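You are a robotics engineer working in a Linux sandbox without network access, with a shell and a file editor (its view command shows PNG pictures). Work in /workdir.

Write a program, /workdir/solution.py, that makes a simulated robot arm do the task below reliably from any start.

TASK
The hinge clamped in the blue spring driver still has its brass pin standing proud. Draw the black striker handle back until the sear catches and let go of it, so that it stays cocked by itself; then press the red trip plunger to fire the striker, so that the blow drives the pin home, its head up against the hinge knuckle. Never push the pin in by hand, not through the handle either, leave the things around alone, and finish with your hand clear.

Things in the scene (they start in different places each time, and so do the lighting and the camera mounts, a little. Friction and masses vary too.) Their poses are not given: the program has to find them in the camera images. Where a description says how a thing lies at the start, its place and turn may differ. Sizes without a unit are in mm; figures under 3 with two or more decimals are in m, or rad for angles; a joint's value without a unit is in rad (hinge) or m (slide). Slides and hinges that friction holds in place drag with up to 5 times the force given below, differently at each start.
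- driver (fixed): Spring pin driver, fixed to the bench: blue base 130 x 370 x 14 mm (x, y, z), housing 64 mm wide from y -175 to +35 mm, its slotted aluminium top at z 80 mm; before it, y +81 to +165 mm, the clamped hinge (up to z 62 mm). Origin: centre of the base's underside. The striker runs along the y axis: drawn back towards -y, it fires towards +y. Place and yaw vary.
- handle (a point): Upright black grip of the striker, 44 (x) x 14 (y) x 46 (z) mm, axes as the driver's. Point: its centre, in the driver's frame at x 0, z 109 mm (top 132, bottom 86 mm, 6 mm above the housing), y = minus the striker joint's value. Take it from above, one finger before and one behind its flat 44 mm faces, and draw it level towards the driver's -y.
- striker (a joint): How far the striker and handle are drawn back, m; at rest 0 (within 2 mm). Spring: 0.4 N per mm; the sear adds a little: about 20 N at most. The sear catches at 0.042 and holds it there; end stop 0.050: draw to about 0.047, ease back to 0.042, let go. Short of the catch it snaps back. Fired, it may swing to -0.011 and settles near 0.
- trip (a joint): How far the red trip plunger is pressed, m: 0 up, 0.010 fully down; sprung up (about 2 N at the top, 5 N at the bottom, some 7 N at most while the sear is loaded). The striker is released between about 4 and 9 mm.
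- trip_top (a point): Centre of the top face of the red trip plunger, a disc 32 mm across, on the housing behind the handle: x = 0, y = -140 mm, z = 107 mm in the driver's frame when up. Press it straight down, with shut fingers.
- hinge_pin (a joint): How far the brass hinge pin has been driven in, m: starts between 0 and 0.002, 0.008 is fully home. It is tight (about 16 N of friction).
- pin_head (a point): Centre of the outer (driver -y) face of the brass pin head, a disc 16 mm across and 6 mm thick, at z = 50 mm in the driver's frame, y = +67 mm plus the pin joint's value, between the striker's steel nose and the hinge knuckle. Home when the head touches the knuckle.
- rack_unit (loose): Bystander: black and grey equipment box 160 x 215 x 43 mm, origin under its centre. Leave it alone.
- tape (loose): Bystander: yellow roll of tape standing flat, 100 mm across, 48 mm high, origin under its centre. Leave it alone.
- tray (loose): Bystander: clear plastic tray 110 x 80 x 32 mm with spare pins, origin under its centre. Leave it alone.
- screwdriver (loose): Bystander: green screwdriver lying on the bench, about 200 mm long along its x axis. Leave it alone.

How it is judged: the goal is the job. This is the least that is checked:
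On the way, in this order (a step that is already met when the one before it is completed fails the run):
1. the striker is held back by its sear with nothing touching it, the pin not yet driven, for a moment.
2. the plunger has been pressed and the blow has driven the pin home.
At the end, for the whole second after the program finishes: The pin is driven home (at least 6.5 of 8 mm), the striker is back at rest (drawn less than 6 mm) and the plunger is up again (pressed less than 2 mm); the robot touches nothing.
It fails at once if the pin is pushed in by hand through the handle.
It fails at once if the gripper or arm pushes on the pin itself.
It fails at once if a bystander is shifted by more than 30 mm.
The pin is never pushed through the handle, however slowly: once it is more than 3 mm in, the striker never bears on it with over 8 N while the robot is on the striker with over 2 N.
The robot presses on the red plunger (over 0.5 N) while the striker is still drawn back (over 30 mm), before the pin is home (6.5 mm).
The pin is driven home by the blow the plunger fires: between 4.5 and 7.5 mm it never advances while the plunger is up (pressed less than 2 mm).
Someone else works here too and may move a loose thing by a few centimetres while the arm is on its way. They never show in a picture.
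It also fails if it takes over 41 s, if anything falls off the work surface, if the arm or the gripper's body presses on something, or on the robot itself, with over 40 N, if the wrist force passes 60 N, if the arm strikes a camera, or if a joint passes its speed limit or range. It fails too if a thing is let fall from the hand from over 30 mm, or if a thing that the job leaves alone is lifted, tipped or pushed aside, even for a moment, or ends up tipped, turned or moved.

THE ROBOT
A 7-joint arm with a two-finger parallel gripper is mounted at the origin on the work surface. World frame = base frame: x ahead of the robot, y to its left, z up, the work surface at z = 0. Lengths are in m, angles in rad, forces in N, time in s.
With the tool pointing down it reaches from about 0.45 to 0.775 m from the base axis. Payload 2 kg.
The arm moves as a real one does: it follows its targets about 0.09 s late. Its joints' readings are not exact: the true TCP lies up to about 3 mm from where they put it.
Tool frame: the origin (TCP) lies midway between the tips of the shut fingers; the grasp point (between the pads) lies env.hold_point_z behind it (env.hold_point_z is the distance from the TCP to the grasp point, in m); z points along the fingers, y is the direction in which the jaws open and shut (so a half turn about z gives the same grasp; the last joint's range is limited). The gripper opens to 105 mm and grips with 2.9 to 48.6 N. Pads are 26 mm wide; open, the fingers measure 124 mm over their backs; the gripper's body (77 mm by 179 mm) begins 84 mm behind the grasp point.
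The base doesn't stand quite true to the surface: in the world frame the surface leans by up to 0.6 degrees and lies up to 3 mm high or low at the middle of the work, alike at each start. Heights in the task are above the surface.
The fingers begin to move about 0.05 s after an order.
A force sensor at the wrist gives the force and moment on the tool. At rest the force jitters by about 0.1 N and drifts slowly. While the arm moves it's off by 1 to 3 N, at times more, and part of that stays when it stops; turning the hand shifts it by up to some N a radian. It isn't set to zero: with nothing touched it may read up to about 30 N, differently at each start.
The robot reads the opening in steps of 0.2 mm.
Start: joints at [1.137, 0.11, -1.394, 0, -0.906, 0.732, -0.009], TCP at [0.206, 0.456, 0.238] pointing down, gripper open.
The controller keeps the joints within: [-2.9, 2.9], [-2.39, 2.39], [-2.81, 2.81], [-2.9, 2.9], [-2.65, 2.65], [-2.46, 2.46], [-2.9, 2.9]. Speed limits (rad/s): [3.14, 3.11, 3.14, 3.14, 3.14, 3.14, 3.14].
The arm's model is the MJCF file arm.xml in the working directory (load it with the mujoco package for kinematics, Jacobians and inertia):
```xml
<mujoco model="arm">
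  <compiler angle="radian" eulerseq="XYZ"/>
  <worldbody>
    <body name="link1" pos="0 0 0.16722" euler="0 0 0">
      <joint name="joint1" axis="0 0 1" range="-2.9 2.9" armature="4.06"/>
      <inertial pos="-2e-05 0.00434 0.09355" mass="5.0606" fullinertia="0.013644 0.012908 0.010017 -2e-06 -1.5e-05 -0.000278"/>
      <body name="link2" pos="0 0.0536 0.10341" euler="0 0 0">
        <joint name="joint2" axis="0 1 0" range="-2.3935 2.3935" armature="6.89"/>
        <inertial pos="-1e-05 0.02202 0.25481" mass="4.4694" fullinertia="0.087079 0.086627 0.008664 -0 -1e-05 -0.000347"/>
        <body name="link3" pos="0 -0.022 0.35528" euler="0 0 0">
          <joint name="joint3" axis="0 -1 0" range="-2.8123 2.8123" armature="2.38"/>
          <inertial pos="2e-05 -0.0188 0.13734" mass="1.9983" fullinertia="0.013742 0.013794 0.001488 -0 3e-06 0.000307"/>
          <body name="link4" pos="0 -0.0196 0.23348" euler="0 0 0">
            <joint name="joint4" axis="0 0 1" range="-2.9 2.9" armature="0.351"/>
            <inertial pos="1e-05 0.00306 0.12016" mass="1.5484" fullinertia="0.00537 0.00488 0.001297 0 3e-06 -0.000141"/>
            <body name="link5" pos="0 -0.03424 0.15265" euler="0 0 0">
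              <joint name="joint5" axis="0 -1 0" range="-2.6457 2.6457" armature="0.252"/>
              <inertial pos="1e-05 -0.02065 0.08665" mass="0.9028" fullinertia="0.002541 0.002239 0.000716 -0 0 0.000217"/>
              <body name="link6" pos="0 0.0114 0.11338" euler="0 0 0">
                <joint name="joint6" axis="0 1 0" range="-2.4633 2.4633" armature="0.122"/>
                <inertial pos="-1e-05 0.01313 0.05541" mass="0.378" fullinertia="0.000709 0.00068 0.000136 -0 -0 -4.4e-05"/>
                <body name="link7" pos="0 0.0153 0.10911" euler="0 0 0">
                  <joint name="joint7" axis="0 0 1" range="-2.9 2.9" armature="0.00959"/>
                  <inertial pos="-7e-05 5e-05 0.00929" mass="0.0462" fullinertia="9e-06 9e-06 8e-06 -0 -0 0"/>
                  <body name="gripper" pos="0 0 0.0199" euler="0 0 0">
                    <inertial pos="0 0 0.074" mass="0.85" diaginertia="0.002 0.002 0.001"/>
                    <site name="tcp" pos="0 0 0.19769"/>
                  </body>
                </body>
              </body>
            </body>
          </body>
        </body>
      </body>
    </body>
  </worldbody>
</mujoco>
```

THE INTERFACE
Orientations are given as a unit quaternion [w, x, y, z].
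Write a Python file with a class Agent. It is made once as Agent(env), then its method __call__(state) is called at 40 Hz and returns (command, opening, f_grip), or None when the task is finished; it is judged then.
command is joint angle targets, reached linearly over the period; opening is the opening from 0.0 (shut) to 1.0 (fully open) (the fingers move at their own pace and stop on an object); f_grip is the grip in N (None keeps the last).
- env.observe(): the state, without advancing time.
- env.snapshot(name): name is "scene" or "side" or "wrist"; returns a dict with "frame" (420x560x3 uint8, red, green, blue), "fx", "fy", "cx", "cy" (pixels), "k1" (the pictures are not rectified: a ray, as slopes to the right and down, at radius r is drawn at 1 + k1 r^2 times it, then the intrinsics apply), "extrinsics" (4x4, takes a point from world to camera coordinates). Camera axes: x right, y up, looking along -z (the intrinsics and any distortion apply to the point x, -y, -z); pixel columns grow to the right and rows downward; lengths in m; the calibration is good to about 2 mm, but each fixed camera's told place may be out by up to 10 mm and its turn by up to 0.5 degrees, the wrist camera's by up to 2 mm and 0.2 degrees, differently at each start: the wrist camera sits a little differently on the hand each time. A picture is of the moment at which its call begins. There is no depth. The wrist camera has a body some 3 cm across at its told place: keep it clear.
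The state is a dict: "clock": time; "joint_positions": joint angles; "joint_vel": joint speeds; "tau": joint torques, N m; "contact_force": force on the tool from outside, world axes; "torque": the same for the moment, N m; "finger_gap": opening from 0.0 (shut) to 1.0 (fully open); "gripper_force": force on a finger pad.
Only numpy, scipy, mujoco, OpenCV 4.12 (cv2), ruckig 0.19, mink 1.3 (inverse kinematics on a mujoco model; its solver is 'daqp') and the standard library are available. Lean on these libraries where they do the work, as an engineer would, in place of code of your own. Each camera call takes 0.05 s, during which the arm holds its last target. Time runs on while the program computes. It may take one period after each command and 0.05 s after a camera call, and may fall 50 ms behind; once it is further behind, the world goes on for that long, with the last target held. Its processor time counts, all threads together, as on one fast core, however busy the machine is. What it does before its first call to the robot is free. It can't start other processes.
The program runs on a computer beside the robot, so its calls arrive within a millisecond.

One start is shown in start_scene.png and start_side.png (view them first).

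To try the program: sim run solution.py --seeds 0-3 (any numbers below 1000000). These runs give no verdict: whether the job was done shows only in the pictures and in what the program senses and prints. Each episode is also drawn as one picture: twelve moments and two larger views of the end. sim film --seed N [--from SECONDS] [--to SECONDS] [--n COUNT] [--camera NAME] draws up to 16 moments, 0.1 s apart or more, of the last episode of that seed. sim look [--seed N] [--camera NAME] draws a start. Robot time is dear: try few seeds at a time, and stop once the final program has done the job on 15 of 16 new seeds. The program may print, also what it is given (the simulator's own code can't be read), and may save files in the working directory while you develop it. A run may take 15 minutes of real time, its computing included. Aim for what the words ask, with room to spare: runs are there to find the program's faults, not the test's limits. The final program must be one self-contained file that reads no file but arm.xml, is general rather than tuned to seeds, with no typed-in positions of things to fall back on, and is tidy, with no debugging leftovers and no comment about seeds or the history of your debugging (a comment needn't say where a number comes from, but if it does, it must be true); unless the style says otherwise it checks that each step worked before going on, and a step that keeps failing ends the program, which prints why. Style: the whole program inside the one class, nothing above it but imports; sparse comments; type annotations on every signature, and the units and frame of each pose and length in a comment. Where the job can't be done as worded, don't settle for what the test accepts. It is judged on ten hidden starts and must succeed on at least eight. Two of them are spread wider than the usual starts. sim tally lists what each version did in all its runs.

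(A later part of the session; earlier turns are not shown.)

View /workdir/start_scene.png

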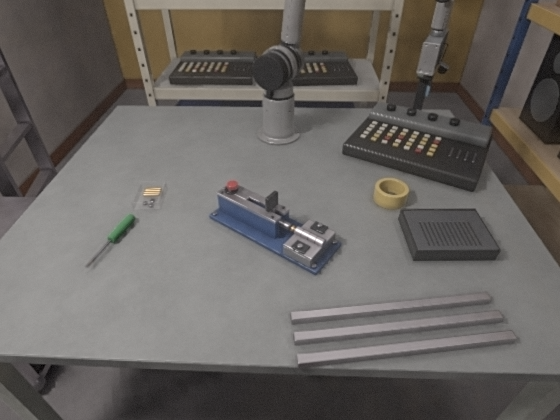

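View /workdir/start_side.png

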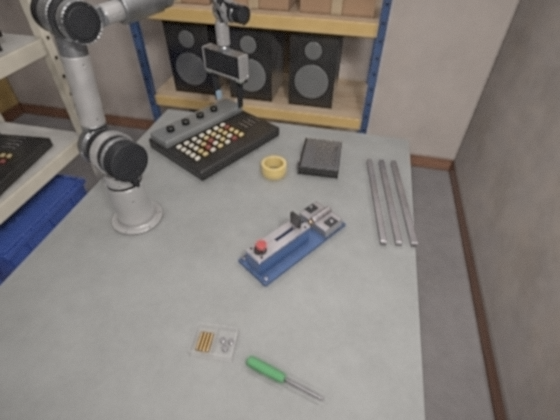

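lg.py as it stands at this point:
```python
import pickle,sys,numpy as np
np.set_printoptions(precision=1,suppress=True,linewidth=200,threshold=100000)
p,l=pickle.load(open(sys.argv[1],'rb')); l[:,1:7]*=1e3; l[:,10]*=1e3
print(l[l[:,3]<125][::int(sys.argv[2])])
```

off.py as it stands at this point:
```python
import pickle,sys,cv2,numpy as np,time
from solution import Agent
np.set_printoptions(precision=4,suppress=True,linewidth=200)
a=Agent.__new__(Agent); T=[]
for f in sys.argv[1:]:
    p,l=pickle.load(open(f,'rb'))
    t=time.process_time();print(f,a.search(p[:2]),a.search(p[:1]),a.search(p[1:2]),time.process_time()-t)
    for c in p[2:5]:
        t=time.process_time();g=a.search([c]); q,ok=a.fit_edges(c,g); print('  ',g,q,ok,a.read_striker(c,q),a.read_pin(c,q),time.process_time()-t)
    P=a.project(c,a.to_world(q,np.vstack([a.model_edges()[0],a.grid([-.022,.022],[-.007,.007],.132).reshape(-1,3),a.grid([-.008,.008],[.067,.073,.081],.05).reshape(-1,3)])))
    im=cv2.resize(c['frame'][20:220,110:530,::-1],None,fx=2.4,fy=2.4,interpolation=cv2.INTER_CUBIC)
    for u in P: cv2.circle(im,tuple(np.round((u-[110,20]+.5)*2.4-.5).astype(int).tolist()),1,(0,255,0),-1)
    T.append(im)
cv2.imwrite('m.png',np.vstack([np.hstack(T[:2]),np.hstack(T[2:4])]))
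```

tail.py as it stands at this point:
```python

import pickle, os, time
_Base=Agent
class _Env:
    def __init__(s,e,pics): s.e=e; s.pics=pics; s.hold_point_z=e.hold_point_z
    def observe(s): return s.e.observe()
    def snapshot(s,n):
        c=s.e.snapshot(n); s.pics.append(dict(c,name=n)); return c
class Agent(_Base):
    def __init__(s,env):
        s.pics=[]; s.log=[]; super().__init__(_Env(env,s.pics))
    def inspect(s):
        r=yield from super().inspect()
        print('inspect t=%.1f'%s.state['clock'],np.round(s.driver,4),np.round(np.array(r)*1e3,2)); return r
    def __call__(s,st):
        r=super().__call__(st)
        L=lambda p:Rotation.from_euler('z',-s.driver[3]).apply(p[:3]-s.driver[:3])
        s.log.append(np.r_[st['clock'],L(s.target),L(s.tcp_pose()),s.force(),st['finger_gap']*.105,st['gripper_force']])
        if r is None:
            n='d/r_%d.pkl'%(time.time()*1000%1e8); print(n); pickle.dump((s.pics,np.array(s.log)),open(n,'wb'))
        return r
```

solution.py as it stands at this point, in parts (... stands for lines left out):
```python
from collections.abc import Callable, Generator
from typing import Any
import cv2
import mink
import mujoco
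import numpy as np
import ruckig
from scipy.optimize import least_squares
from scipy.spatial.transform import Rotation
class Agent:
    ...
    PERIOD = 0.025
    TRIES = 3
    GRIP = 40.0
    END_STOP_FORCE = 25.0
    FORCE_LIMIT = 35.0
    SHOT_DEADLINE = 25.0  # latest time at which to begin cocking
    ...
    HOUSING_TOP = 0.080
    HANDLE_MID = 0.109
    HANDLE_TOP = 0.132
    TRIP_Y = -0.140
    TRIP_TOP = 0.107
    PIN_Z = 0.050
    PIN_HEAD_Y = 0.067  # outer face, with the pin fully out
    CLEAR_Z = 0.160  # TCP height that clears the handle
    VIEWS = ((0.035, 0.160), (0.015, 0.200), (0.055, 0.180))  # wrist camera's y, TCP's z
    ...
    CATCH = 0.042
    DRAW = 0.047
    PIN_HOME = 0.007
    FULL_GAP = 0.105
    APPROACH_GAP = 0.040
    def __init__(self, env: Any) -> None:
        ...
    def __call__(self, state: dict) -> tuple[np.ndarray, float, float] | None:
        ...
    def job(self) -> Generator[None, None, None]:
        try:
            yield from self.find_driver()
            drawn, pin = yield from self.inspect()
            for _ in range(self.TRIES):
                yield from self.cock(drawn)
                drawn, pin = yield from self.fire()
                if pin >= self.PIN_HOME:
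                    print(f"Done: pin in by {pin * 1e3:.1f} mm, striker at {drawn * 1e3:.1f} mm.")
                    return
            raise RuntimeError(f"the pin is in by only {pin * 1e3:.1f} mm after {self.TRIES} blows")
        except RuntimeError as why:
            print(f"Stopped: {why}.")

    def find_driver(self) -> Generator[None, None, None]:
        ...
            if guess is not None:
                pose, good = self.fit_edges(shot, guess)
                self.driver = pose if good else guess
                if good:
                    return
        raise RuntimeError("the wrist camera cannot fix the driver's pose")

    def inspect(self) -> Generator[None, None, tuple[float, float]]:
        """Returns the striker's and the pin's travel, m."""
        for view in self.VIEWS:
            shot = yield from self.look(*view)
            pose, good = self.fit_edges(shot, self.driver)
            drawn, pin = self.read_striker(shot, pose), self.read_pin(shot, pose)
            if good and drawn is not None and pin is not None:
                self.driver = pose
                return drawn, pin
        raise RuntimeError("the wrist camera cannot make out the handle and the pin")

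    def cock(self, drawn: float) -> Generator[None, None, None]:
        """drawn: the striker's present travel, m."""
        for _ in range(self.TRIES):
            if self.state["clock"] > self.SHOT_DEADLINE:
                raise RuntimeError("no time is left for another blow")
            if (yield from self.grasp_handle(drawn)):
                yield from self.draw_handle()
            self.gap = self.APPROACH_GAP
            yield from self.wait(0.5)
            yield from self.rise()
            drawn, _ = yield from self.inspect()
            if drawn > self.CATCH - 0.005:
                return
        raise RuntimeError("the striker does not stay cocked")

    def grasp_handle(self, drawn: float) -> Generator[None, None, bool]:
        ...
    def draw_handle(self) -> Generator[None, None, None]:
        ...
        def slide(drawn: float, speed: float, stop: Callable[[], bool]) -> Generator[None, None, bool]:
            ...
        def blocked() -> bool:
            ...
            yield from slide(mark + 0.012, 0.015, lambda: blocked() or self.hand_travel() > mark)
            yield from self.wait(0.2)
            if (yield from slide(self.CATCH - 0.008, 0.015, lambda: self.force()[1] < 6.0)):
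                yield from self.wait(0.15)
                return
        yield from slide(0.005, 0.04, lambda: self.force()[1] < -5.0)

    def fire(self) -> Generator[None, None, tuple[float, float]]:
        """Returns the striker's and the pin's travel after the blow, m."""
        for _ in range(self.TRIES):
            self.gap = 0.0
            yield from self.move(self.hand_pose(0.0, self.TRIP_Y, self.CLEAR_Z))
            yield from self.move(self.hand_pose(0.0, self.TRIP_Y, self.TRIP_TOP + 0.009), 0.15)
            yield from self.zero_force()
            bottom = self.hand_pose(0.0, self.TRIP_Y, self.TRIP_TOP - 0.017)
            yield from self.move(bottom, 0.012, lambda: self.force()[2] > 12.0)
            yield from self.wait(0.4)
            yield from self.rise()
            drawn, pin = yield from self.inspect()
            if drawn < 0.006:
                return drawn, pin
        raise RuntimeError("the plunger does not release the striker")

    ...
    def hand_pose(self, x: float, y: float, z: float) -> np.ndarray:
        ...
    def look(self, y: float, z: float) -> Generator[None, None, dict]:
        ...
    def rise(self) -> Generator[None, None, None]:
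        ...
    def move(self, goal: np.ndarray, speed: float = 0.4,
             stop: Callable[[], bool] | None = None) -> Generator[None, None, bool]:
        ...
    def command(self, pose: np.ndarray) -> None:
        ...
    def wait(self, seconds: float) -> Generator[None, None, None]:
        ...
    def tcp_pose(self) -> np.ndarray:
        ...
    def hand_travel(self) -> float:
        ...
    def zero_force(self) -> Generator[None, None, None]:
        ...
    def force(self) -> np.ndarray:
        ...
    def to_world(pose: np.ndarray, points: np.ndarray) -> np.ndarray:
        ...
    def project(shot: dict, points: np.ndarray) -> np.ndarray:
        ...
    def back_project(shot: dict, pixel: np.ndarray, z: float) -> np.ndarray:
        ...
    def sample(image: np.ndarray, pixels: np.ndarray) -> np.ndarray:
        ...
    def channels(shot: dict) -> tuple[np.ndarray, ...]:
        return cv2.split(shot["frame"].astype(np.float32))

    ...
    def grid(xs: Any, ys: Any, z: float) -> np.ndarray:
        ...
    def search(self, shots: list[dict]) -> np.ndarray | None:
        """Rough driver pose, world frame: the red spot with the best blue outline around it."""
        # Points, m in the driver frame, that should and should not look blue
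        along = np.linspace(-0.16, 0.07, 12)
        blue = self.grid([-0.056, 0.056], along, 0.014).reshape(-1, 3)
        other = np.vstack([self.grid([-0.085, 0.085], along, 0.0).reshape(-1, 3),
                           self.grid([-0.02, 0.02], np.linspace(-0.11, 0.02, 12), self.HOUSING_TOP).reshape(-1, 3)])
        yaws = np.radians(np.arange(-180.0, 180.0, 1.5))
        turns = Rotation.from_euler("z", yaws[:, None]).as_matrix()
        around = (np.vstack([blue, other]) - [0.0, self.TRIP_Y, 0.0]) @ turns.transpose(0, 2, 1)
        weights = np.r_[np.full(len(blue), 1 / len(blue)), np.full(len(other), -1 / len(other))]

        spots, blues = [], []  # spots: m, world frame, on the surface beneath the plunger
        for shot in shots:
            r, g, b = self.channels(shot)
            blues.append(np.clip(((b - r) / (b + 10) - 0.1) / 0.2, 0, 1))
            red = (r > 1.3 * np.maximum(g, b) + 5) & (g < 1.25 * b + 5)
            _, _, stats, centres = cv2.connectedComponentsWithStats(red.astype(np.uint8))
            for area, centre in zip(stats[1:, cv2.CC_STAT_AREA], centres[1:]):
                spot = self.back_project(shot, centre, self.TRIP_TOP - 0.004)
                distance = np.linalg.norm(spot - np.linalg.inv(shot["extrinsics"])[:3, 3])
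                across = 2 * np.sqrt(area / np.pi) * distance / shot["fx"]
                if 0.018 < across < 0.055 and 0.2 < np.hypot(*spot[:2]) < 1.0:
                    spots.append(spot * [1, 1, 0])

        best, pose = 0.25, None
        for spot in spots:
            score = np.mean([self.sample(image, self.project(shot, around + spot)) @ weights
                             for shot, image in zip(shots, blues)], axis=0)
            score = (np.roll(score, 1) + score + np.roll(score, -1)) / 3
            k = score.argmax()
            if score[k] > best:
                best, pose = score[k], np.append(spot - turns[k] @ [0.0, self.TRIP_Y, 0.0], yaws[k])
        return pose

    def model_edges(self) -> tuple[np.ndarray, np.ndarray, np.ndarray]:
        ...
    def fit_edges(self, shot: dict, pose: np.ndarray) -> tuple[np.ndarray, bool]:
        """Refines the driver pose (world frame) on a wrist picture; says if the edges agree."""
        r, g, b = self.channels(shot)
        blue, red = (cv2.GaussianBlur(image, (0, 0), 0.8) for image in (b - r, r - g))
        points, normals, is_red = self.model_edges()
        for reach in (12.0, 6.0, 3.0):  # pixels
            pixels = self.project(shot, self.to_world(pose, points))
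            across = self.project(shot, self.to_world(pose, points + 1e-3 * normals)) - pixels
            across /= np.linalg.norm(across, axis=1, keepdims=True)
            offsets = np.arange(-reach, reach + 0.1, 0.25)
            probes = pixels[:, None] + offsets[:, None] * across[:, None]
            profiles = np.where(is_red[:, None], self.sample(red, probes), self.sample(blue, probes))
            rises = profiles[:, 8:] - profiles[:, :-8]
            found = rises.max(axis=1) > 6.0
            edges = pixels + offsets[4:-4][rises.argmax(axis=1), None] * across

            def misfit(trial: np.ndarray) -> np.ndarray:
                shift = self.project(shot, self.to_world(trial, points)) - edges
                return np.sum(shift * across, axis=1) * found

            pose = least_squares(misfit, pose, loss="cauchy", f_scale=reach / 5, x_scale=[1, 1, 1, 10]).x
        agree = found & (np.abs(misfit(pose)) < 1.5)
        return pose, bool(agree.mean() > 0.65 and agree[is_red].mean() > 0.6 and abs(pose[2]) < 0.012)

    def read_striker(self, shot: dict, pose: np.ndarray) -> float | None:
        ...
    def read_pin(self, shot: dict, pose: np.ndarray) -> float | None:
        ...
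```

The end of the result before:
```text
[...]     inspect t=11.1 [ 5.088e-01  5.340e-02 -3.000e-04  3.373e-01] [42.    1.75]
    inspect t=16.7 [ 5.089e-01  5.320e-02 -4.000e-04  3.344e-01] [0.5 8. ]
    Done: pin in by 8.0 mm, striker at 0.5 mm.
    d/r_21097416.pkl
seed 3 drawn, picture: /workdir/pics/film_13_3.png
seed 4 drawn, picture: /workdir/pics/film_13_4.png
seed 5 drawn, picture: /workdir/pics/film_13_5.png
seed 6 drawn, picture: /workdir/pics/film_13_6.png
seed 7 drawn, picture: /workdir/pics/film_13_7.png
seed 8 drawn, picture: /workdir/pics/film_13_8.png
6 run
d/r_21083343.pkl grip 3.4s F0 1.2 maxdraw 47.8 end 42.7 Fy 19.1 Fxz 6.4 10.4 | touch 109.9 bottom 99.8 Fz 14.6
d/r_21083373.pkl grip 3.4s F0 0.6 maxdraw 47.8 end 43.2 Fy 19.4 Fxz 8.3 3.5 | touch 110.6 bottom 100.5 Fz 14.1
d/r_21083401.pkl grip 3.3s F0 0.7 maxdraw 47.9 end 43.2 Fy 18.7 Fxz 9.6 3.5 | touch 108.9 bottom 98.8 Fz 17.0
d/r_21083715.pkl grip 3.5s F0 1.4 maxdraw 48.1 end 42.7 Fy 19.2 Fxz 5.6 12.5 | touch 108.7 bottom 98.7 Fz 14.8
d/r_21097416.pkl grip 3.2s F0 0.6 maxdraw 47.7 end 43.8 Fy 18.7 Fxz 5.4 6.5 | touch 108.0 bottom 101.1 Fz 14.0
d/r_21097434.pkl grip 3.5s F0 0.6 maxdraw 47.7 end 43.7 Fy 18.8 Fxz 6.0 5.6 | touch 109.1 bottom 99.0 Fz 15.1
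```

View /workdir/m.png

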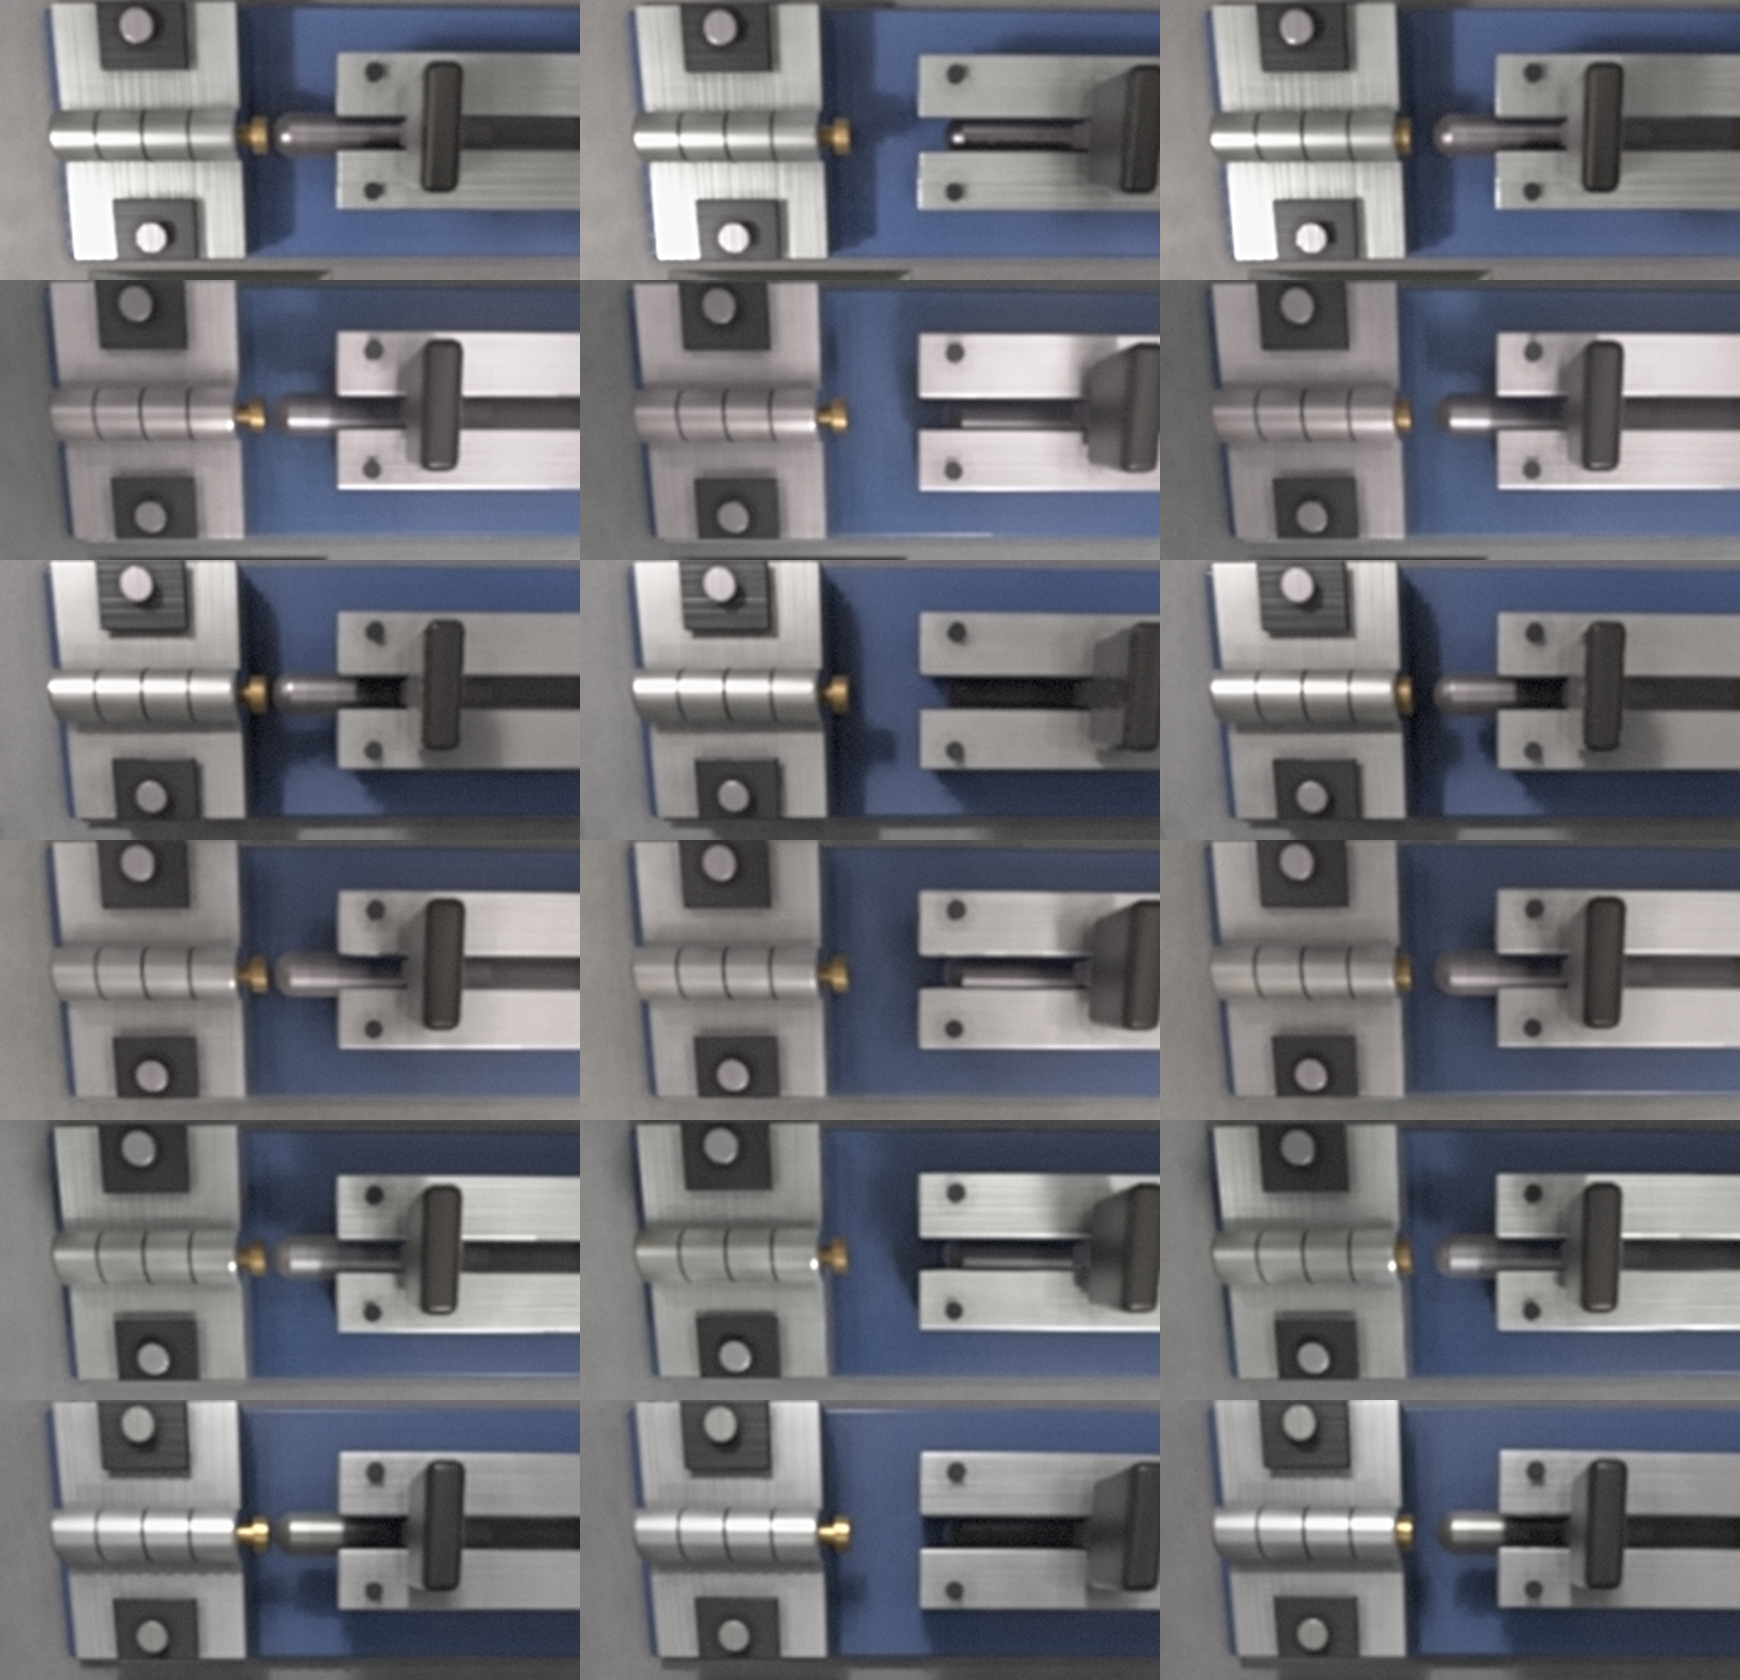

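```bash
cd /workdir; python3 lg.py d/r_21097416.pkl 1 | awk '$0~/-140/' | sed -n 25,90p
cat > aug.py <<'E'
import pickle,sys,cv2,numpy as np,glob
from solution import Agent
a=Agent.__new__(Agent); rng=np.random.default_rng(0)
def aug(c):
    f=c['frame'].astype(np.float32)*rng.uniform(.55,1.5)*rng.uniform(.9,1.1,3)+rng.uniform(0,20)
    f=cv2.GaussianBlur(f,(0,0),rng.uniform(.2,1))+rng.normal(0,3,f.shape)
    return dict(c,frame=np.clip(f,0,255).astype(np.uint8))
n=bad=m=bad2=0
for f in sorted(glob.glob('d/r_*')):
    p,l=pickle.load(open(f,'rb'))
    q0,_=a.fit_edges(p[-1],a.search([p[-1]]))
    for k in range(20):
        g=a.search([aug(c) for c in p[:2]]); n+=1
        if g is None or abs(g-q0)[:2].max()>.04 or abs(g-q0)[3]>.35: bad+=1; print(f,'coarse',g,q0)
        for c in p[2:]:
            r0=a.read_striker(c,q0),a.read_pin(c,q0)
            d=aug(c); g=a.search([d]); m+=1
            if g is None: bad2+=1; print(f,'nosearch'); continue
            q,ok=a.fit_edges(d,g); r=a.read_striker(d,q),a.read_pin(d,q)
            if not ok or None in r or abs(q-q0)[:2].max()>.002 or abs(r[0]-r0[0])>.002 or abs(r[1]-r0[1])>.001: bad2+=1; print(f,ok,(q-q0).round(4),r,r0)
print(bad,n,bad2,m)
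E
python3 aug.py
```

```text
 [  13.1   -0.  -140.   115.3   -0.1 -139.5  115.3   -0.1    0.1    0.2    0.5    0. ]
 [  13.1   -0.  -140.   115.    -0.1 -139.5  115.3    0.1    0.1   -0.1    0.5    0. ]
 [  13.1   -0.  -140.   114.7    0.1 -139.6  115.4    0.3    0.    -0.2    0.5    0. ]
 [  13.2   -0.  -140.   114.4    0.1 -139.7  115.3    0.3   -0.     0.3    0.5    0. ]
 [  13.2   -0.  -140.   114.1    0.1 -139.9  115.3   -0.1    0.    -0.     0.5    0. ]
 [  13.2   -0.  -140.   113.8    0.2 -140.   115.4   -0.2    0.3   -0.4    0.5    0. ]
 [  13.2   -0.  -140.   113.5    0.3 -140.2  115.3   -0.1   -0.    -0.3    0.5    0. ]
 [  13.2   -0.  -140.   113.2    0.6 -140.4  115.3    0.1    0.2    0.1    0.5    0. ]
 [  13.3   -0.  -140.   112.9    0.7 -140.6  115.1    0.1    0.1   -0.     0.5    0. ]
 [  13.3   -0.  -140.   112.6    0.7 -140.6  115.     0.5    0.4    0.4    0.5    0. ]
 [  13.3   -0.  -140.   112.3    0.6 -140.6  114.7    0.2    0.6    0.2    0.5    0. ]
 [  13.3   -0.  -140.   112.     0.6 -140.5  114.5   -0.1    0.1   -0.2    0.5    0. ]
 [  13.4   -0.  -140.   111.7    0.5 -140.5  114.3   -0.4    0.3    0.1    0.5    0. ]
 [  13.4   -0.  -140.   111.4    0.5 -140.5  114.    -0.4    0.     0.1    0.5    0. ]
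 [  13.4   -0.  -140.   111.1    0.5 -140.4  113.6   -0.4    0.2    0.2    0.5    0. ]
 [  13.4   -0.  -140.   110.8    0.4 -140.4  113.2   -0.3   -0.1    0.4    0.5    0. ]
 [  13.5   -0.  -140.   110.5    0.3 -140.4  112.8   -0.4   -0.3    0.4    0.5    0. ]
 [  13.5   -0.  -140.   110.2    0.3 -140.4  112.4   -0.    -0.3   -0.1    0.5    0. ]
 [  13.5   -0.  -140.   109.9    0.2 -140.4  112.     0.2   -1.2    0.1    0.5    0. ]
 [  13.6   -0.  -140.   109.6    0.1 -140.3  111.5    0.3   -0.6   -0.1    0.5    0. ]
 [  13.6   -0.  -140.   109.3    0.1 -140.3  111.1   -0.3    0.     0.5    0.5    0. ]
 [  13.6   -0.  -140.   109.     0.1 -140.3  110.7    0.    -0.1    0.1    0.5    0. ]
 [  13.6   -0.  -140.   108.7    0.  -140.2  110.3    0.2   -0.1    0.7    0.5    0. ]
 [  13.7   -0.  -140.   108.4   -0.  -140.2  109.9   -0.1    0.2    0.3    0.5    0. ]
 [  13.7   -0.  -140.   108.1   -0.  -140.3  109.6   -0.1    0.4    0.     0.5    0. ]
 [  13.7   -0.  -140.   107.8    0.  -140.2  109.3   -0.1    0.2   -0.     0.5    0. ]
 [  13.7   -0.  -140.   107.5   -0.  -140.2  108.9   -0.5    0.3   -0.2    0.5    0. ]
 [  13.8   -0.  -140.   107.2   -0.  -140.2  108.6   -0.2    0.3    0.2    0.5    0. ]
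 [  13.8   -0.  -140.   106.9   -0.  -140.2  108.3   -0.1    0.3    0.4    0.5    0. ]
 [  13.8   -0.  -140.   106.6    0.  -140.2  108.     0.1    0.6    4.6    0.5    2.5]
 [  13.8   -0.  -140.   106.3   -0.  -140.2  107.9   -0.6    1.     5.7    0.5    2.6]
 [  13.8   -0.  -140.   106.     0.  -140.2  107.8   -0.8    0.9    5.6    0.5    2.6]
 [  13.9   -0.  -140.   105.7    0.  -140.2  107.7   -1.1    1.     5.7    0.5    2.7]
 [  13.9   -0.  -140.   105.4   -0.  -140.3  107.5   -1.     1.4    5.6    0.5    2.7]
 [  13.9   -0.  -140.   105.1    0.  -140.2  107.2   -1.     1.2    5.7    0.5    2.7]
 [  13.9   -0.  -140.   104.8    0.  -140.2  107.    -1.     1.2    5.4    0.5    2.8]
 [  14.    -0.  -140.   104.5    0.  -140.2  106.7   -1.3    0.9    5.7    0.5    2.8]
 [  14.    -0.  -140.   104.2   -0.  -140.3  106.4   -1.     1.2    6.     0.5    2.9]
 [  14.    -0.  -140.   103.9    0.  -140.2  106.1   -0.9    1.5    6.5    0.5    2.9]
 [  14.1   -0.  -140.   103.6   -0.  -140.2  105.8   -1.7    1.4    5.7    0.5    3. ]
 [  14.1   -0.  -140.   103.3   -0.  -140.3  105.5   -1.7    1.4    6.1    0.5    3. ]
 [  14.1   -0.  -140.   103.     0.  -140.2  105.2   -1.4    1.7    6.     0.5    3.1]
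 [  14.1   -0.  -140.   102.7   -0.  -140.2  104.9   -1.4    1.4    6.4    0.5    3.1]
 [  14.2   -0.  -140.   102.4   -0.  -140.2  104.5   -1.7    1.     5.5    0.5    2.8]
 [  14.2   -0.  -140.   102.1   -0.  -140.2  104.3   -1.2    1.     5.3    0.5    2.5]
 [  14.2   -0.  -140.   101.8   -0.  -140.2  103.9   -1.2    0.6    4.4    0.5    2. ]
 [  14.2   -0.  -140.   101.5   -0.  -140.2  103.5   -0.6    0.3    3.2    0.5    1.4]
 [  14.2   -0.  -140.   101.2   -0.  -140.3  103.    -0.3    0.5    1.6    0.5    0.7]
 [  14.3   -0.  -140.   100.9   -0.  -140.2  102.5    0.1    0.4   -0.2    0.5    0. ]
 [  14.3   -0.  -140.   100.6    0.1 -140.2  102.     0.3    0.2    0.4    0.5    0. ]
 [  14.3   -0.  -140.   101.5    0.1 -140.2  101.5   -0.7    0.7   14.     0.5    7.8]
 [  14.3   -0.  -140.   101.5    0.1 -140.3  101.3   -0.2    0.6    4.3    0.5    2.1]
 [  14.4   -0.  -140.   101.5    0.1 -140.3  101.1   -0.1    0.4    3.9    0.5    2.1]
 [  14.4   -0.  -140.   101.5    0.1 -140.3  101.2   -0.2    0.3    4.5    0.5    2.1]
 [  14.4   -0.  -140.   101.5    0.1 -140.3  101.1   -0.1    0.1    4.1    0.5    2.1]
 [  14.4   -0.  -140.   101.5    0.2 -140.3  101.2   -0.2    0.1    4.5    0.5    2.1]
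 [  14.5   -0.  -140.   101.5    0.1 -140.3  101.2   -0.1    0.6    4.4    0.5    2.1]
 [  14.5   -0.  -140.   101.5    0.1 -140.3  101.2   -0.1    0.4    4.     0.5    2.1]
 [  14.5   -0.  -140.   101.5    0.1 -140.3  101.2   -0.2    0.5    4.3    0.5    2.1]
 [  14.6   -0.  -140.   101.5    0.2 -140.3  101.2   -0.4    0.4    4.3    0.5    2.1]
 [  14.6   -0.  -140.   101.5    0.2 -140.3  101.2   -0.3    0.6    4.3    0.5    2.1]
 [  14.6   -0.  -140.   101.5    0.1 -140.3  101.2   -0.2    0.3    4.5    0.5    2.1]
 [  14.6   -0.  -140.   101.5    0.1 -140.3  101.2   -0.2    0.4    4.3    0.5    2.1]
 [  14.7   -0.  -140.   101.5    0.1 -140.3  101.2   -0.3    0.4    4.3    0.5    2.1]
 [  14.7   -0.  -140.   101.5    0.1 -140.3  101.2   -0.3    0.3    4.2    0.5    2.1]
 [  14.7   -0.  -140.   101.5    0.1 -140.3  101.2   -0.3    0.3    4.3    0.5    2.1]
d/r_21083343.pkl True [-0.0005 -0.0008 -0.0009  0.0019] (0.0009999999999999514, 0.009250000000000008) (0.001499999999999952, 0.008000000000000007)
d/r_21083343.pkl True [ 0.0003 -0.001  -0.0011 -0.0004] (-0.0005000000000000499, 0.0020000000000000018) (0.000499999999999951, 0.0007500000000000007)
d/r_21083343.pkl True [-0.0006 -0.001  -0.0016  0.0048] (0.000499999999999951, 0.009500000000000008) (0.001499999999999952, 0.008000000000000007)
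d/r_21083343.pkl True [-0.0006 -0.0007 -0.0005  0.0047] (0.000499999999999951, 0.009250000000000008) (0.001499999999999952, 0.008000000000000007)
d/r_21083343.pkl True [-0.0004 -0.0019 -0.0023  0.0023] (-4.9439619065339e-17, 0.01075000000000001) (0.001499999999999952, 0.008000000000000007)
d/r_21083343.pkl True [-0.0004 -0.0006 -0.0009  0.0025] (0.0009999999999999514, 0.009000000000000008) (0.001499999999999952, 0.008000000000000007)
d/r_21083343.pkl True [-0.0006 -0.0012 -0.0015  0.0034] (0.04099999999999999, 0.002250000000000002) (0.04149999999999999, 0.0007500000000000007)
d/r_21083343.pkl True [-0.0004 -0.0009 -0.0011  0.0029] (0.000499999999999951, 0.009500000000000008) (0.001499999999999952, 0.008000000000000007)
d/r_21083373.pkl True [-0.0002 -0.0011 -0.0011 -0.0003] (0.04049999999999999, 0.0037500000000000033) (0.04149999999999999, 0.002250000000000002)
d/r_21083373.pkl True [-0.0002 -0.0012 -0.0011 -0.0002] (-0.0010000000000000503, 0.003500000000000003) (-4.9439619065339e-17, 0.0020000000000000018)
d/r_21083373.pkl True [ 0.      0.0014  0.0014 -0.002 ] (0.0019999999999999523, 0.007750000000000007) (0.0009999999999999514, 0.008750000000000008)
d/r_21083373.pkl False [ 0.0004  0.0011  0.0013 -0.0049] (0.0009999999999999514, 0.0010000000000000009) (-4.9439619065339e-17, 0.0020000000000000018)
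d/r_21083373.pkl True [ 0.0002  0.0004  0.0006 -0.0008] (-4.9439619065339e-17, 0.0007500000000000007) (-4.9439619065339e-17, 0.0020000000000000018)
d/r_21083373.pkl True [ 0.0002  0.0012  0.0014 -0.0017] (0.001499999999999952, 0.007750000000000007) (0.0009999999999999514, 0.008750000000000008)
d/r_21083373.pkl True [-0.0001 -0.0012 -0.0014 -0.0003] (-0.0010000000000000503, 0.0037500000000000033) (-4.9439619065339e-17, 0.0020000000000000018)
d/r_21083373.pkl True [0.0002 0.0011 0.0012 0.0008] (0.001499999999999952, 0.007750000000000007) (0.0009999999999999514, 0.008750000000000008)
d/r_21083373.pkl coarse None [ 0.59509931  0.00168166 -0.00366113 -0.04854717]
d/r_21083373.pkl True [ 0.0002  0.0012  0.0013 -0.0005] (0.04199999999999999, 0.0012500000000000011) (0.04149999999999999, 0.002250000000000002)
d/r_21083373.pkl coarse None [ 0.59509931  0.00168166 -0.00366113 -0.04854717]
d/r_21083373.pkl coarse None [ 0.59509931  0.00168166 -0.00366113 -0.04854717]
d/r_21083373.pkl True [-0.0002 -0.0012 -0.0012 -0.0009] (-0.0010000000000000503, 0.003500000000000003) (-4.9439619065339e-17, 0.0020000000000000018)
d/r_21083373.pkl True [ 0.      0.0005  0.001  -0.0023] (0.0009999999999999514, 0.007750000000000007) (0.0009999999999999514, 0.008750000000000008)
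d/r_21083373.pkl True [-0.0001  0.0013  0.0016  0.0007] (0.04199999999999999, 0.0012500000000000011) (0.04149999999999999, 0.002250000000000002)
d/r_21083373.pkl True [ 0.0006  0.0004  0.0009 -0.0047] (0.04149999999999999, 0.0012500000000000011) (0.04149999999999999, 0.002250000000000002)
d/r_21083401.pkl False [ 0.      0.0005  0.0003 -0.0026] (0.001499999999999952, 0.0072500000000000064) (0.0009999999999999514, 0.008000000000000007)
d/r_21083401.pkl True [ 0.0004 -0.0008 -0.001  -0.0009] (-0.0005000000000000499, 0.0030000000000000027) (0.000499999999999951, 0.0015000000000000013)
d/r_21083401.pkl True [-0.      0.0006  0.0006 -0.0006] (0.001499999999999952, 0.007000000000000006) (0.0009999999999999514, 0.008000000000000007)
d/r_21083401.pkl True [-0.0001  0.0006  0.0006 -0.    ] (0.0009999999999999514, 0.0005000000000000004) (0.000499999999999951, 0.0015000000000000013)
d/r_21083401.pkl False [-0.      0.0007  0.0006 -0.0023] (0.001499999999999952, 0.0072500000000000064) (0.0009999999999999514, 0.008000000000000007)
d/r_21083401.pkl True [ 0.0004  0.0015  0.0019 -0.0057] (0.001499999999999952, 0.0002500000000000002) (0.000499999999999951, 0.0017500000000000016)
d/r_21083401.pkl True [ 0.0006 -0.0011 -0.0013 -0.0029] (-0.0005000000000000499, 0.0025000000000000022) (0.000499999999999951, 0.0015000000000000013)
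d/r_21083401.pkl True [ 0.0007  0.001   0.0013 -0.0045] (0.0009999999999999514, 0.0005000000000000004) (0.000499999999999951, 0.0017500000000000016)
d/r_21083715.pkl False [-0.0004 -0.     -0.0005  0.0019] (0.000499999999999951, 0.0017500000000000016) (0.000499999999999951, 0.0010000000000000009)
d/r_21083715.pkl coarse None [ 0.61809477 -0.01584202 -0.00077629 -0.41891327]
d/r_21083715.pkl coarse None [ 0.61809477 -0.01584202 -0.00077629 -0.41891327]
d/r_21083715.pkl False [-0.0003  0.0013  0.0008  0.0052] (0.001499999999999952, 0.0005000000000000004) (0.000499999999999951, 0.0010000000000000009)
d/r_21083715.pkl False [-0.0009 -0.0006 -0.001   0.0038] (-4.9439619065339e-17, 0.0025000000000000022) (0.000499999999999951, 0.0012500000000000011)
d/r_21083715.pkl False [-0.0009 -0.0006 -0.0007  0.0032] (-4.9439619065339e-17, 0.002250000000000002) (0.000499999999999951, 0.0010000000000000009)
d/r_21083715.pkl nosearch
d/r_21083715.pkl True [0.0006 0.0017 0.0019 0.0021] (0.04299999999999999, -0.0002500000000000002) (0.04199999999999999, 0.0012500000000000011)
d/r_21083715.pkl False [-0.0004  0.0008  0.0006  0.004 ] (0.0009999999999999514, 0.0007500000000000007) (0.000499999999999951, 0.0010000000000000009)
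d/r_21083715.pkl False [-0.0002  0.0001 -0.0003  0.0006] (0.000499999999999951, 0.0015000000000000013) (0.000499999999999951, 0.0012500000000000011)
d/r_21083715.pkl nosearch
d/r_21083715.pkl False [-0.0006 -0.0032 -0.0039 -0.0021] (-0.002000000000000051, 0.005500000000000005) (0.000499999999999951, 0.0012500000000000011)
d/r_21083715.pkl nosearch
d/r_21083715.pkl nosearch
d/r_21097416.pkl False [-0.0008 -0.      0.0003  0.0038] (0.0009999999999999514, 0.008000000000000007) (0.0009999999999999514, 0.008000000000000007)
d/r_21097416.pkl coarse None [ 0.50898008  0.05327834 -0.00055105  0.33548569]
d/r_21097416.pkl True [-0.0017  0.0008  0.0013  0.0103] (0.04249999999999999, 0.0010000000000000009) (0.04149999999999999, 0.0020000000000000018)
d/r_21097416.pkl False [ 0.0014  0.0001 -0.0002 -0.0101] (-4.9439619065339e-17, 0.0025000000000000022) (0.000499999999999951, 0.0017500000000000016)
d/r_21097416.pkl False [-0.0008 -0.0006 -0.0002  0.0046] (-4.9439619065339e-17, 0.002250000000000002) (0.000499999999999951, 0.0017500000000000016)
d/r_21097416.pkl True [-0.     -0.0025 -0.0026  0.0064] (0.04049999999999999, 0.0050000000000000044) (0.04149999999999999, 0.0020000000000000018)
d/r_21097416.pkl True [-0.0001 -0.0007 -0.0007  0.0032] (0.000499999999999951, 0.009000000000000008) (0.0009999999999999514, 0.008000000000000007)
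d/r_21097416.pkl False [-0.0008  0.0001  0.0008  0.0029] (0.000499999999999951, 0.0015000000000000013) (0.000499999999999951, 0.0017500000000000016)
d/r_21097416.pkl False [-0.0009  0.0006  0.0009  0.0078] (0.0009999999999999514, 0.0010000000000000009) (0.000499999999999951, 0.0017500000000000016)
d/r_21097416.pkl False [-0.0005 -0.0001  0.0001  0.0063] (0.000499999999999951, 0.002250000000000002) (0.000499999999999951, 0.0017500000000000016)
d/r_21097416.pkl False [-0.      0.0015  0.0015 -0.0028] (0.001499999999999952, 0.0005000000000000004) (0.000499999999999951, 0.0017500000000000016)
d/r_21097416.pkl False [ 0.0002  0.001   0.0004 -0.0005] (0.001499999999999952, 0.007500000000000007) (0.0009999999999999514, 0.008000000000000007)
d/r_21097416.pkl False [-0.0005  0.      0.0005  0.0005] (0.0009999999999999514, 0.007750000000000007) (0.0009999999999999514, 0.008000000000000007)
d/r_21097416.pkl True [ 0.0003 -0.0023 -0.0026  0.001 ] (-0.0015000000000000508, 0.004750000000000004) (0.000499999999999951, 0.0017500000000000016)
d/r_21097416.pkl True [ 0.     -0.0023 -0.0024  0.0039] (-0.0015000000000000508, 0.004500000000000004) (0.000499999999999951, 0.0017500000000000016)
d/r_21097416.pkl False [-0.      0.0003  0.0001  0.0018] (0.0009999999999999514, 0.008000000000000007) (0.0009999999999999514, 0.008000000000000007)
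d/r_21097416.pkl coarse None [ 0.50898008  0.05327834 -0.00055105  0.33548569]
d/r_21097416.pkl False [-0.0004  0.0018  0.0016 -0.0016] (0.0019999999999999523, 0.0005000000000000004) (0.000499999999999951, 0.0017500000000000016)
d/r_21097416.pkl True [-0.001   0.0009  0.0013  0.0054] (0.04249999999999999, 0.0010000000000000009) (0.04149999999999999, 0.0020000000000000018)
d/r_21097416.pkl coarse None [ 0.50898008  0.05327834 -0.00055105  0.33548569]
d/r_21097416.pkl True [ 0.0004 -0.0029 -0.0033  0.0028] (-0.002000000000000051, 0.005500000000000005) (0.000499999999999951, 0.0017500000000000016)
d/r_21097416.pkl False [-0.0009  0.0008  0.0011  0.0042] (0.0009999999999999514, 0.0010000000000000009) (0.000499999999999951, 0.0017500000000000016)
d/r_21097416.pkl False [-0.0003  0.001   0.0009  0.0007] (0.04249999999999999, 0.0012500000000000011) (0.04149999999999999, 0.0020000000000000018)
d/r_21097416.pkl False [ 0.0004  0.001   0.0007 -0.0035] (0.001499999999999952, 0.007500000000000007) (0.0009999999999999514, 0.008000000000000007)
d/r_21097416.pkl False [ 0.0001  0.0017  0.0013 -0.0024] (0.0019999999999999523, 0.006500000000000006) (0.0009999999999999514, 0.008000000000000007)
d/r_21097416.pkl False [-0.0003  0.0001  0.0003 -0.0009] (0.0009999999999999514, 0.007750000000000007) (0.0009999999999999514, 0.008000000000000007)
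d/r_21097416.pkl False [-0.0003  0.0007  0.0009  0.0012] (0.04199999999999999, 0.0012500000000000011) (0.04149999999999999, 0.0020000000000000018)
d/r_21097416.pkl False [ 0.0001  0.0009  0.0011 -0.0034] (0.001499999999999952, 0.007500000000000007) (0.0009999999999999514, 0.008000000000000007)
d/r_21097434.pkl False [ 0.0002  0.001   0.0011 -0.0039] (0.0009999999999999514, -0.0005000000000000004) (-4.9439619065339e-17, 0.0005000000000000004)
d/r_21097434.pkl True [ 0.0003 -0.0017 -0.0017 -0.0039] (0.04049999999999999, 0.0027500000000000024) (0.04149999999999999, 0.0005000000000000004)
d/r_21097434.pkl True [ 0.0005 -0.0019 -0.0021 -0.003 ] (0.04049999999999999, 0.003500000000000003) (0.04149999999999999, 0.0005000000000000004)
d/r_21097434.pkl False [0.     0.0008 0.0013 0.0016] (0.0009999999999999514, -0.0005000000000000004) (0.000499999999999951, 0.0002500000000000002)
d/r_21097434.pkl True [ 0.0003 -0.0015 -0.0017 -0.0015] (-4.9439619065339e-17, 0.010000000000000009) (0.0009999999999999514, 0.008000000000000007)
d/r_21097434.pkl False [ 0.0005  0.001   0.0014 -0.0082] (0.0009999999999999514, 0.0) (-4.9439619065339e-17, 0.0005000000000000004)
d/r_21097434.pkl True [ 0.0001  0.0007  0.0009 -0.0007] (0.0009999999999999514, -0.0010000000000000009) (0.000499999999999951, 0.0002500000000000002)
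d/r_21097434.pkl False [ 0.0007  0.0001 -0.0002 -0.0039] (0.000499999999999951, 0.0005000000000000004) (0.000499999999999951, 0.0002500000000000002)
d/r_21097434.pkl False [ 0.0006 -0.0006 -0.0004 -0.0034] (0.000499999999999951, 0.009000000000000008) (0.0009999999999999514, 0.008000000000000007)
d/r_21097434.pkl True [ 0.0002 -0.      0.0004 -0.0016] (-4.9439619065339e-17, -0.0007500000000000007) (0.000499999999999951, 0.0002500000000000002)
d/r_21097434.pkl False [ 0.     -0.     -0.0002 -0.0017] (0.000499999999999951, 0.0010000000000000009) (-4.9439619065339e-17, 0.0005000000000000004)
d/r_21097434.pkl False [ 0.0003  0.0003  0.0002 -0.0036] (0.001499999999999952, 0.008500000000000008) (0.0009999999999999514, 0.008000000000000007)
d/r_21097434.pkl True [ 0.0003 -0.0009 -0.0007 -0.0035] (-0.0005000000000000499, 0.0012500000000000011) (0.000499999999999951, 0.0002500000000000002)
d/r_21097434.pkl False [-0.      0.0005  0.0003 -0.0022] (0.000499999999999951, 0.0005000000000000004) (-4.9439619065339e-17, 0.0005000000000000004)
d/r_21097434.pkl True [ 0.0003 -0.0014 -0.0017 -0.0017] (-4.9439619065339e-17, 0.009750000000000009) (0.0009999999999999514, 0.008000000000000007)
d/r_21097434.pkl False [ 0.0001 -0.     -0.0001 -0.0032] (0.000499999999999951, 0.0005000000000000004) (-4.9439619065339e-17, 0.0005000000000000004)
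d/r_21097434.pkl False [ 0.0003  0.0003  0.0005 -0.0025] (0.001499999999999952, 0.008250000000000007) (0.0009999999999999514, 0.008000000000000007)
8 120 83 480
```

```bash
cd /workdir; python3 - <<'E'
s=open('solution.py').read()
def rep(a,b):
    global s
    assert s.count(a)==1,a
    s=s.replace(a,b)
rep('''        return cv2.split(shot["frame"].astype(np.float32))
''','''        """Red, green and blue, balanced so that the bench is a neutral mid grey."""
        frame = shot["frame"].astype(np.float32)
        pixels = frame[::6, ::6].reshape(-1, 3) + 1
        grey = pixels.mean(axis=1)
        low, level, high = np.percentile(grey, [45, 65, 85])
        mid = (grey >= low) & (grey <= high)
        tint = np.median(pixels[mid] / grey[mid, None], axis=0)
        return cv2.split(frame * np.float32(120 / (level * tint)))
''')
rep("cv2.GaussianBlur(image, (0, 0), 0.8)","cv2.GaussianBlur(image, (0, 0), 1.2)")
rep("found = rises.max(axis=1) > 6.0","found = rises.max(axis=1) > 4.0")
rep("agree.mean() > 0.65","agree.mean() > 0.6")
rep("best, pose = 0.25, None","best, pose = 0.15, None")
i=s.index('    def inspect'); j=s.index('    def cock')
s=s[:i]+'''    def measure(self, read: Callable[[dict, np.ndarray], float | None],
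                what: str) -> Generator[None, None, float]:
        """The travel, m, that read finds in a wrist picture."""
        for view in self.VIEWS:
            shot = yield from self.look(*view)
            pose, good = self.fit_edges(shot, self.driver)
            travel = read(shot, pose) if good else None
            if travel is not None:
                self.driver = pose
                return travel
        raise RuntimeError(f"the wrist camera cannot make out the {what}")

'''+s[j:]
M='yield from self.measure(self.read_striker, "handle")'
rep("drawn, pin = yield from self.inspect()\n            for _","drawn = "+M+"\n            for _")
rep("drawn, pin = yield from self.fire()\n","drawn = yield from self.fire()\n                pin = yield from self.measure(self.read_pin, \"pin\")\n")
rep("drawn, _ = yield from self.inspect()","drawn = "+M)
rep("drawn, pin = yield from self.inspect()\n            if drawn < 0.006:\n                return drawn, pin","drawn = "+M+"\n            if drawn < 0.006:\n                return drawn")
rep('''    def fire(self) -> Generator[None, None, tuple[float, float]]:
        """Returns the striker's and the pin's travel after the blow, m."""''','''    def fire(self) -> Generator[None, None, float]:
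        """Returns the striker's travel after the blow, m."""''')
open('solution.py','w').write(s)
t=open('tail.py').read()
t=t.replace("def inspect(s):","def measure(s,f,w):").replace("super().inspect()","super().measure(f,w)").replace("'inspect t=%.1f'%s.state['clock']","w,'t=%.1f'%s.state['clock']")
open('tail.py','w').write(t)
E
python3 aug.py; python3 off.py d/p1_* | cut -c1-120
```

```text
d/r_21083343.pkl True [ 0.     -0.0008 -0.0012  0.0002] (0.000499999999999951, 0.009250000000000008) (0.001499999999999952, 0.008250000000000007)
d/r_21083373.pkl True [ 0.     -0.0013 -0.0013 -0.0019] (-0.0010000000000000503, 0.0030000000000000027) (-4.9439619065339e-17, 0.0017500000000000016)
d/r_21083373.pkl True [-0.0002  0.0005  0.001   0.0013] (0.000499999999999951, 0.0007500000000000007) (-4.9439619065339e-17, 0.0020000000000000018)
d/r_21083373.pkl True [ 0.0001 -0.001  -0.0011 -0.0024] (-0.0010000000000000503, 0.0027500000000000024) (-4.9439619065339e-17, 0.0017500000000000016)
d/r_21083373.pkl True [-0.0005  0.0004  0.0006  0.0038] (-4.9439619065339e-17, 0.0007500000000000007) (-4.9439619065339e-17, 0.0017500000000000016)
d/r_21083373.pkl True [-0.0008  0.0009  0.0014  0.0039] (0.001499999999999952, 0.007500000000000007) (0.0009999999999999514, 0.008500000000000008)
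d/r_21083373.pkl True [-0.0005  0.001   0.0016  0.0005] (0.04199999999999999, 0.0007500000000000007) (0.04149999999999999, 0.0020000000000000018)
d/r_21083401.pkl True [0.     0.0002 0.0004 0.0009] (0.0009999999999999514, 0.0005000000000000004) (0.000499999999999951, 0.0015000000000000013)
d/r_21083401.pkl True [-0.      0.0007  0.0007 -0.0009] (0.001499999999999952, 0.006750000000000006) (0.0009999999999999514, 0.007750000000000007)
d/r_21083715.pkl True [-0.0001 -0.0007 -0.0009  0.0017] (0.04149999999999999, 0.0020000000000000018) (0.04199999999999999, 0.0010000000000000009)
d/r_21083715.pkl True [-0.0001 -0.0008 -0.0009  0.    ] (0.04149999999999999, 0.0020000000000000018) (0.04199999999999999, 0.0010000000000000009)
d/r_21083715.pkl True [ 0.     -0.0008 -0.0008  0.0006] (0.04149999999999999, 0.0020000000000000018) (0.04199999999999999, 0.0010000000000000009)
d/r_21083715.pkl True [-0.0002 -0.0009 -0.0011  0.0023] (0.04149999999999999, 0.0020000000000000018) (0.04199999999999999, 0.0010000000000000009)
d/r_21083715.pkl True [ 0.     -0.0009 -0.0013 -0.0012] (0.0009999999999999514, 0.008750000000000008) (0.001499999999999952, 0.007750000000000007)
d/r_21097416.pkl True [ 0.0001  0.0007  0.001  -0.0031] (0.0009999999999999514, 0.0007500000000000007) (0.000499999999999951, 0.0017500000000000016)
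d/r_21097416.pkl True [ 0.0007 -0.0018 -0.0023  0.0012] (0.04049999999999999, 0.004250000000000004) (0.04149999999999999, 0.0020000000000000018)
d/r_21097416.pkl True [ 0.0007 -0.0013 -0.0017 -0.0025] (-0.0010000000000000503, 0.003500000000000003) (0.000499999999999951, 0.0017500000000000016)
d/r_21097416.pkl True [ 0.0004 -0.0015 -0.0017 -0.0006] (-0.0010000000000000503, 0.003500000000000003) (0.000499999999999951, 0.0017500000000000016)
d/r_21097416.pkl True [-0.0002  0.0008  0.0009 -0.0012] (0.0009999999999999514, 0.0007500000000000007) (0.000499999999999951, 0.0017500000000000016)
d/r_21097416.pkl True [ 0.0004 -0.0015 -0.0018 -0.0003] (-0.0010000000000000503, 0.003500000000000003) (0.000499999999999951, 0.0017500000000000016)
d/r_21097416.pkl True [ 0.      0.0011  0.0013 -0.0019] (0.04199999999999999, 0.0010000000000000009) (0.04149999999999999, 0.0020000000000000018)
d/r_21097416.pkl True [-0.0003  0.0008  0.0008  0.0022] (0.001499999999999952, 0.007000000000000006) (0.0009999999999999514, 0.008000000000000007)
d/r_21097434.pkl True [ 0.0003 -0.0011 -0.0012 -0.0024] (0.04099999999999999, 0.0017500000000000016) (0.04149999999999999, 0.0005000000000000004)
d/r_21097434.pkl True [ 0.0004 -0.0013 -0.0015 -0.003 ] (0.000499999999999951, 0.009250000000000008) (0.001499999999999952, 0.008000000000000007)
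d/r_21097434.pkl True [-0.0001  0.0002  0.0003  0.001 ] (0.000499999999999951, -0.0005000000000000004) (0.000499999999999951, 0.0005000000000000004)
d/r_21097434.pkl True [ 0.0003 -0.      0.0005 -0.0023] (-4.9439619065339e-17, -0.0007500000000000007) (0.000499999999999951, 0.0002500000000000002)
d/r_21097434.pkl True [ 0.0001 -0.0007 -0.0007 -0.0009] (-4.9439619065339e-17, 0.0012500000000000011) (0.000499999999999951, 0.0002500000000000002)
d/r_21097434.pkl True [-0.      0.0002  0.0001 -0.0008] (0.000499999999999951, -0.0005000000000000004) (0.000499999999999951, 0.0005000000000000004)
d/r_21097434.pkl True [ 0.0004 -0.0013 -0.0016 -0.0027] (0.000499999999999951, 0.009250000000000008) (0.001499999999999952, 0.008000000000000007)
0 120 29 480
d/p1_1.pkl [0.4433 0.1337 0.     0.1047] [0.4582 0.1461 0.     0.0524] [0.4433 0.1337 0.     0.1047] 0.05715880799999984
   [0.4367 0.1474 0.     0.1047] [0.4377 0.1486 0.0006 0.0939] True 0.0009999999999999514 0.0010000000000000009 0.038312
   [0.4367 0.1466 0.     0.1047] [0.4378 0.1481 0.001  0.0934] True 0.001499999999999952 0.0012500000000000011 0.0400496
   [0.4367 0.1476 0.     0.1047] [ 0.4376  0.1477 -0.0005  0.0951] True 0.000499999999999951 0.0017500000000000016 0.033
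d/p1_2.pkl [ 0.5861 -0.0054  0.     -0.0262] None [ 0.5861 -0.0054  0.     -0.0262] 0.04631139799999984
   [ 0.5957  0.0022  0.     -0.0524] [ 0.5949  0.0024 -0.003  -0.0474] True 0.0009999999999999514 0.0015000000000000013 
   [ 0.5954  0.0015  0.     -0.0524] [ 0.5948  0.0021 -0.0025 -0.0495] True 0.001499999999999952 0.0012500000000000011 0
   [ 0.5957  0.0033  0.     -0.0524] [ 0.595   0.0018 -0.0034 -0.0474] True -4.9439619065339e-17 0.0020000000000000018 0
d/p1_3.pkl [0.6102 0.0665 0.     0.2618] [0.6044 0.0763 0.     0.3927] [0.6102 0.0665 0.     0.2618] 0.04115568599999997
   [0.6048 0.082  0.     0.288 ] [ 0.6058  0.0837 -0.0004  0.2761] True 0.001499999999999952 0.0012500000000000011 0.035
   [0.6051 0.0813 0.     0.288 ] [ 0.6058  0.0831 -0.0001  0.2744] True 0.0019999999999999523 0.0012500000000000011 0.04
   [0.6045 0.0825 0.     0.288 ] [ 0.6059  0.0832 -0.0013  0.2763] True 0.000499999999999951 0.0017500000000000016 0.042
d/p1_4.pkl [ 0.5228  0.0184  0.     -0.576 ] [ 0.5286  0.0265  0.     -0.6021] [ 0.5001  0.0303  0.     -0.3927] 0.04355
   [ 0.5193  0.015   0.     -0.6283] [ 0.5198  0.0153 -0.002  -0.6328] True 0.000499999999999951 0.0 0.03886618599999991
   [ 0.5191  0.0147  0.     -0.6283] [ 0.5199  0.0151 -0.0015 -0.6338] True 0.001499999999999952 0.0002500000000000002 0
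   [ 0.5196  0.0156  0.     -0.6283] [ 0.5197  0.0149 -0.0018 -0.634 ] True 0.000499999999999951 0.0002500000000000002 0
```

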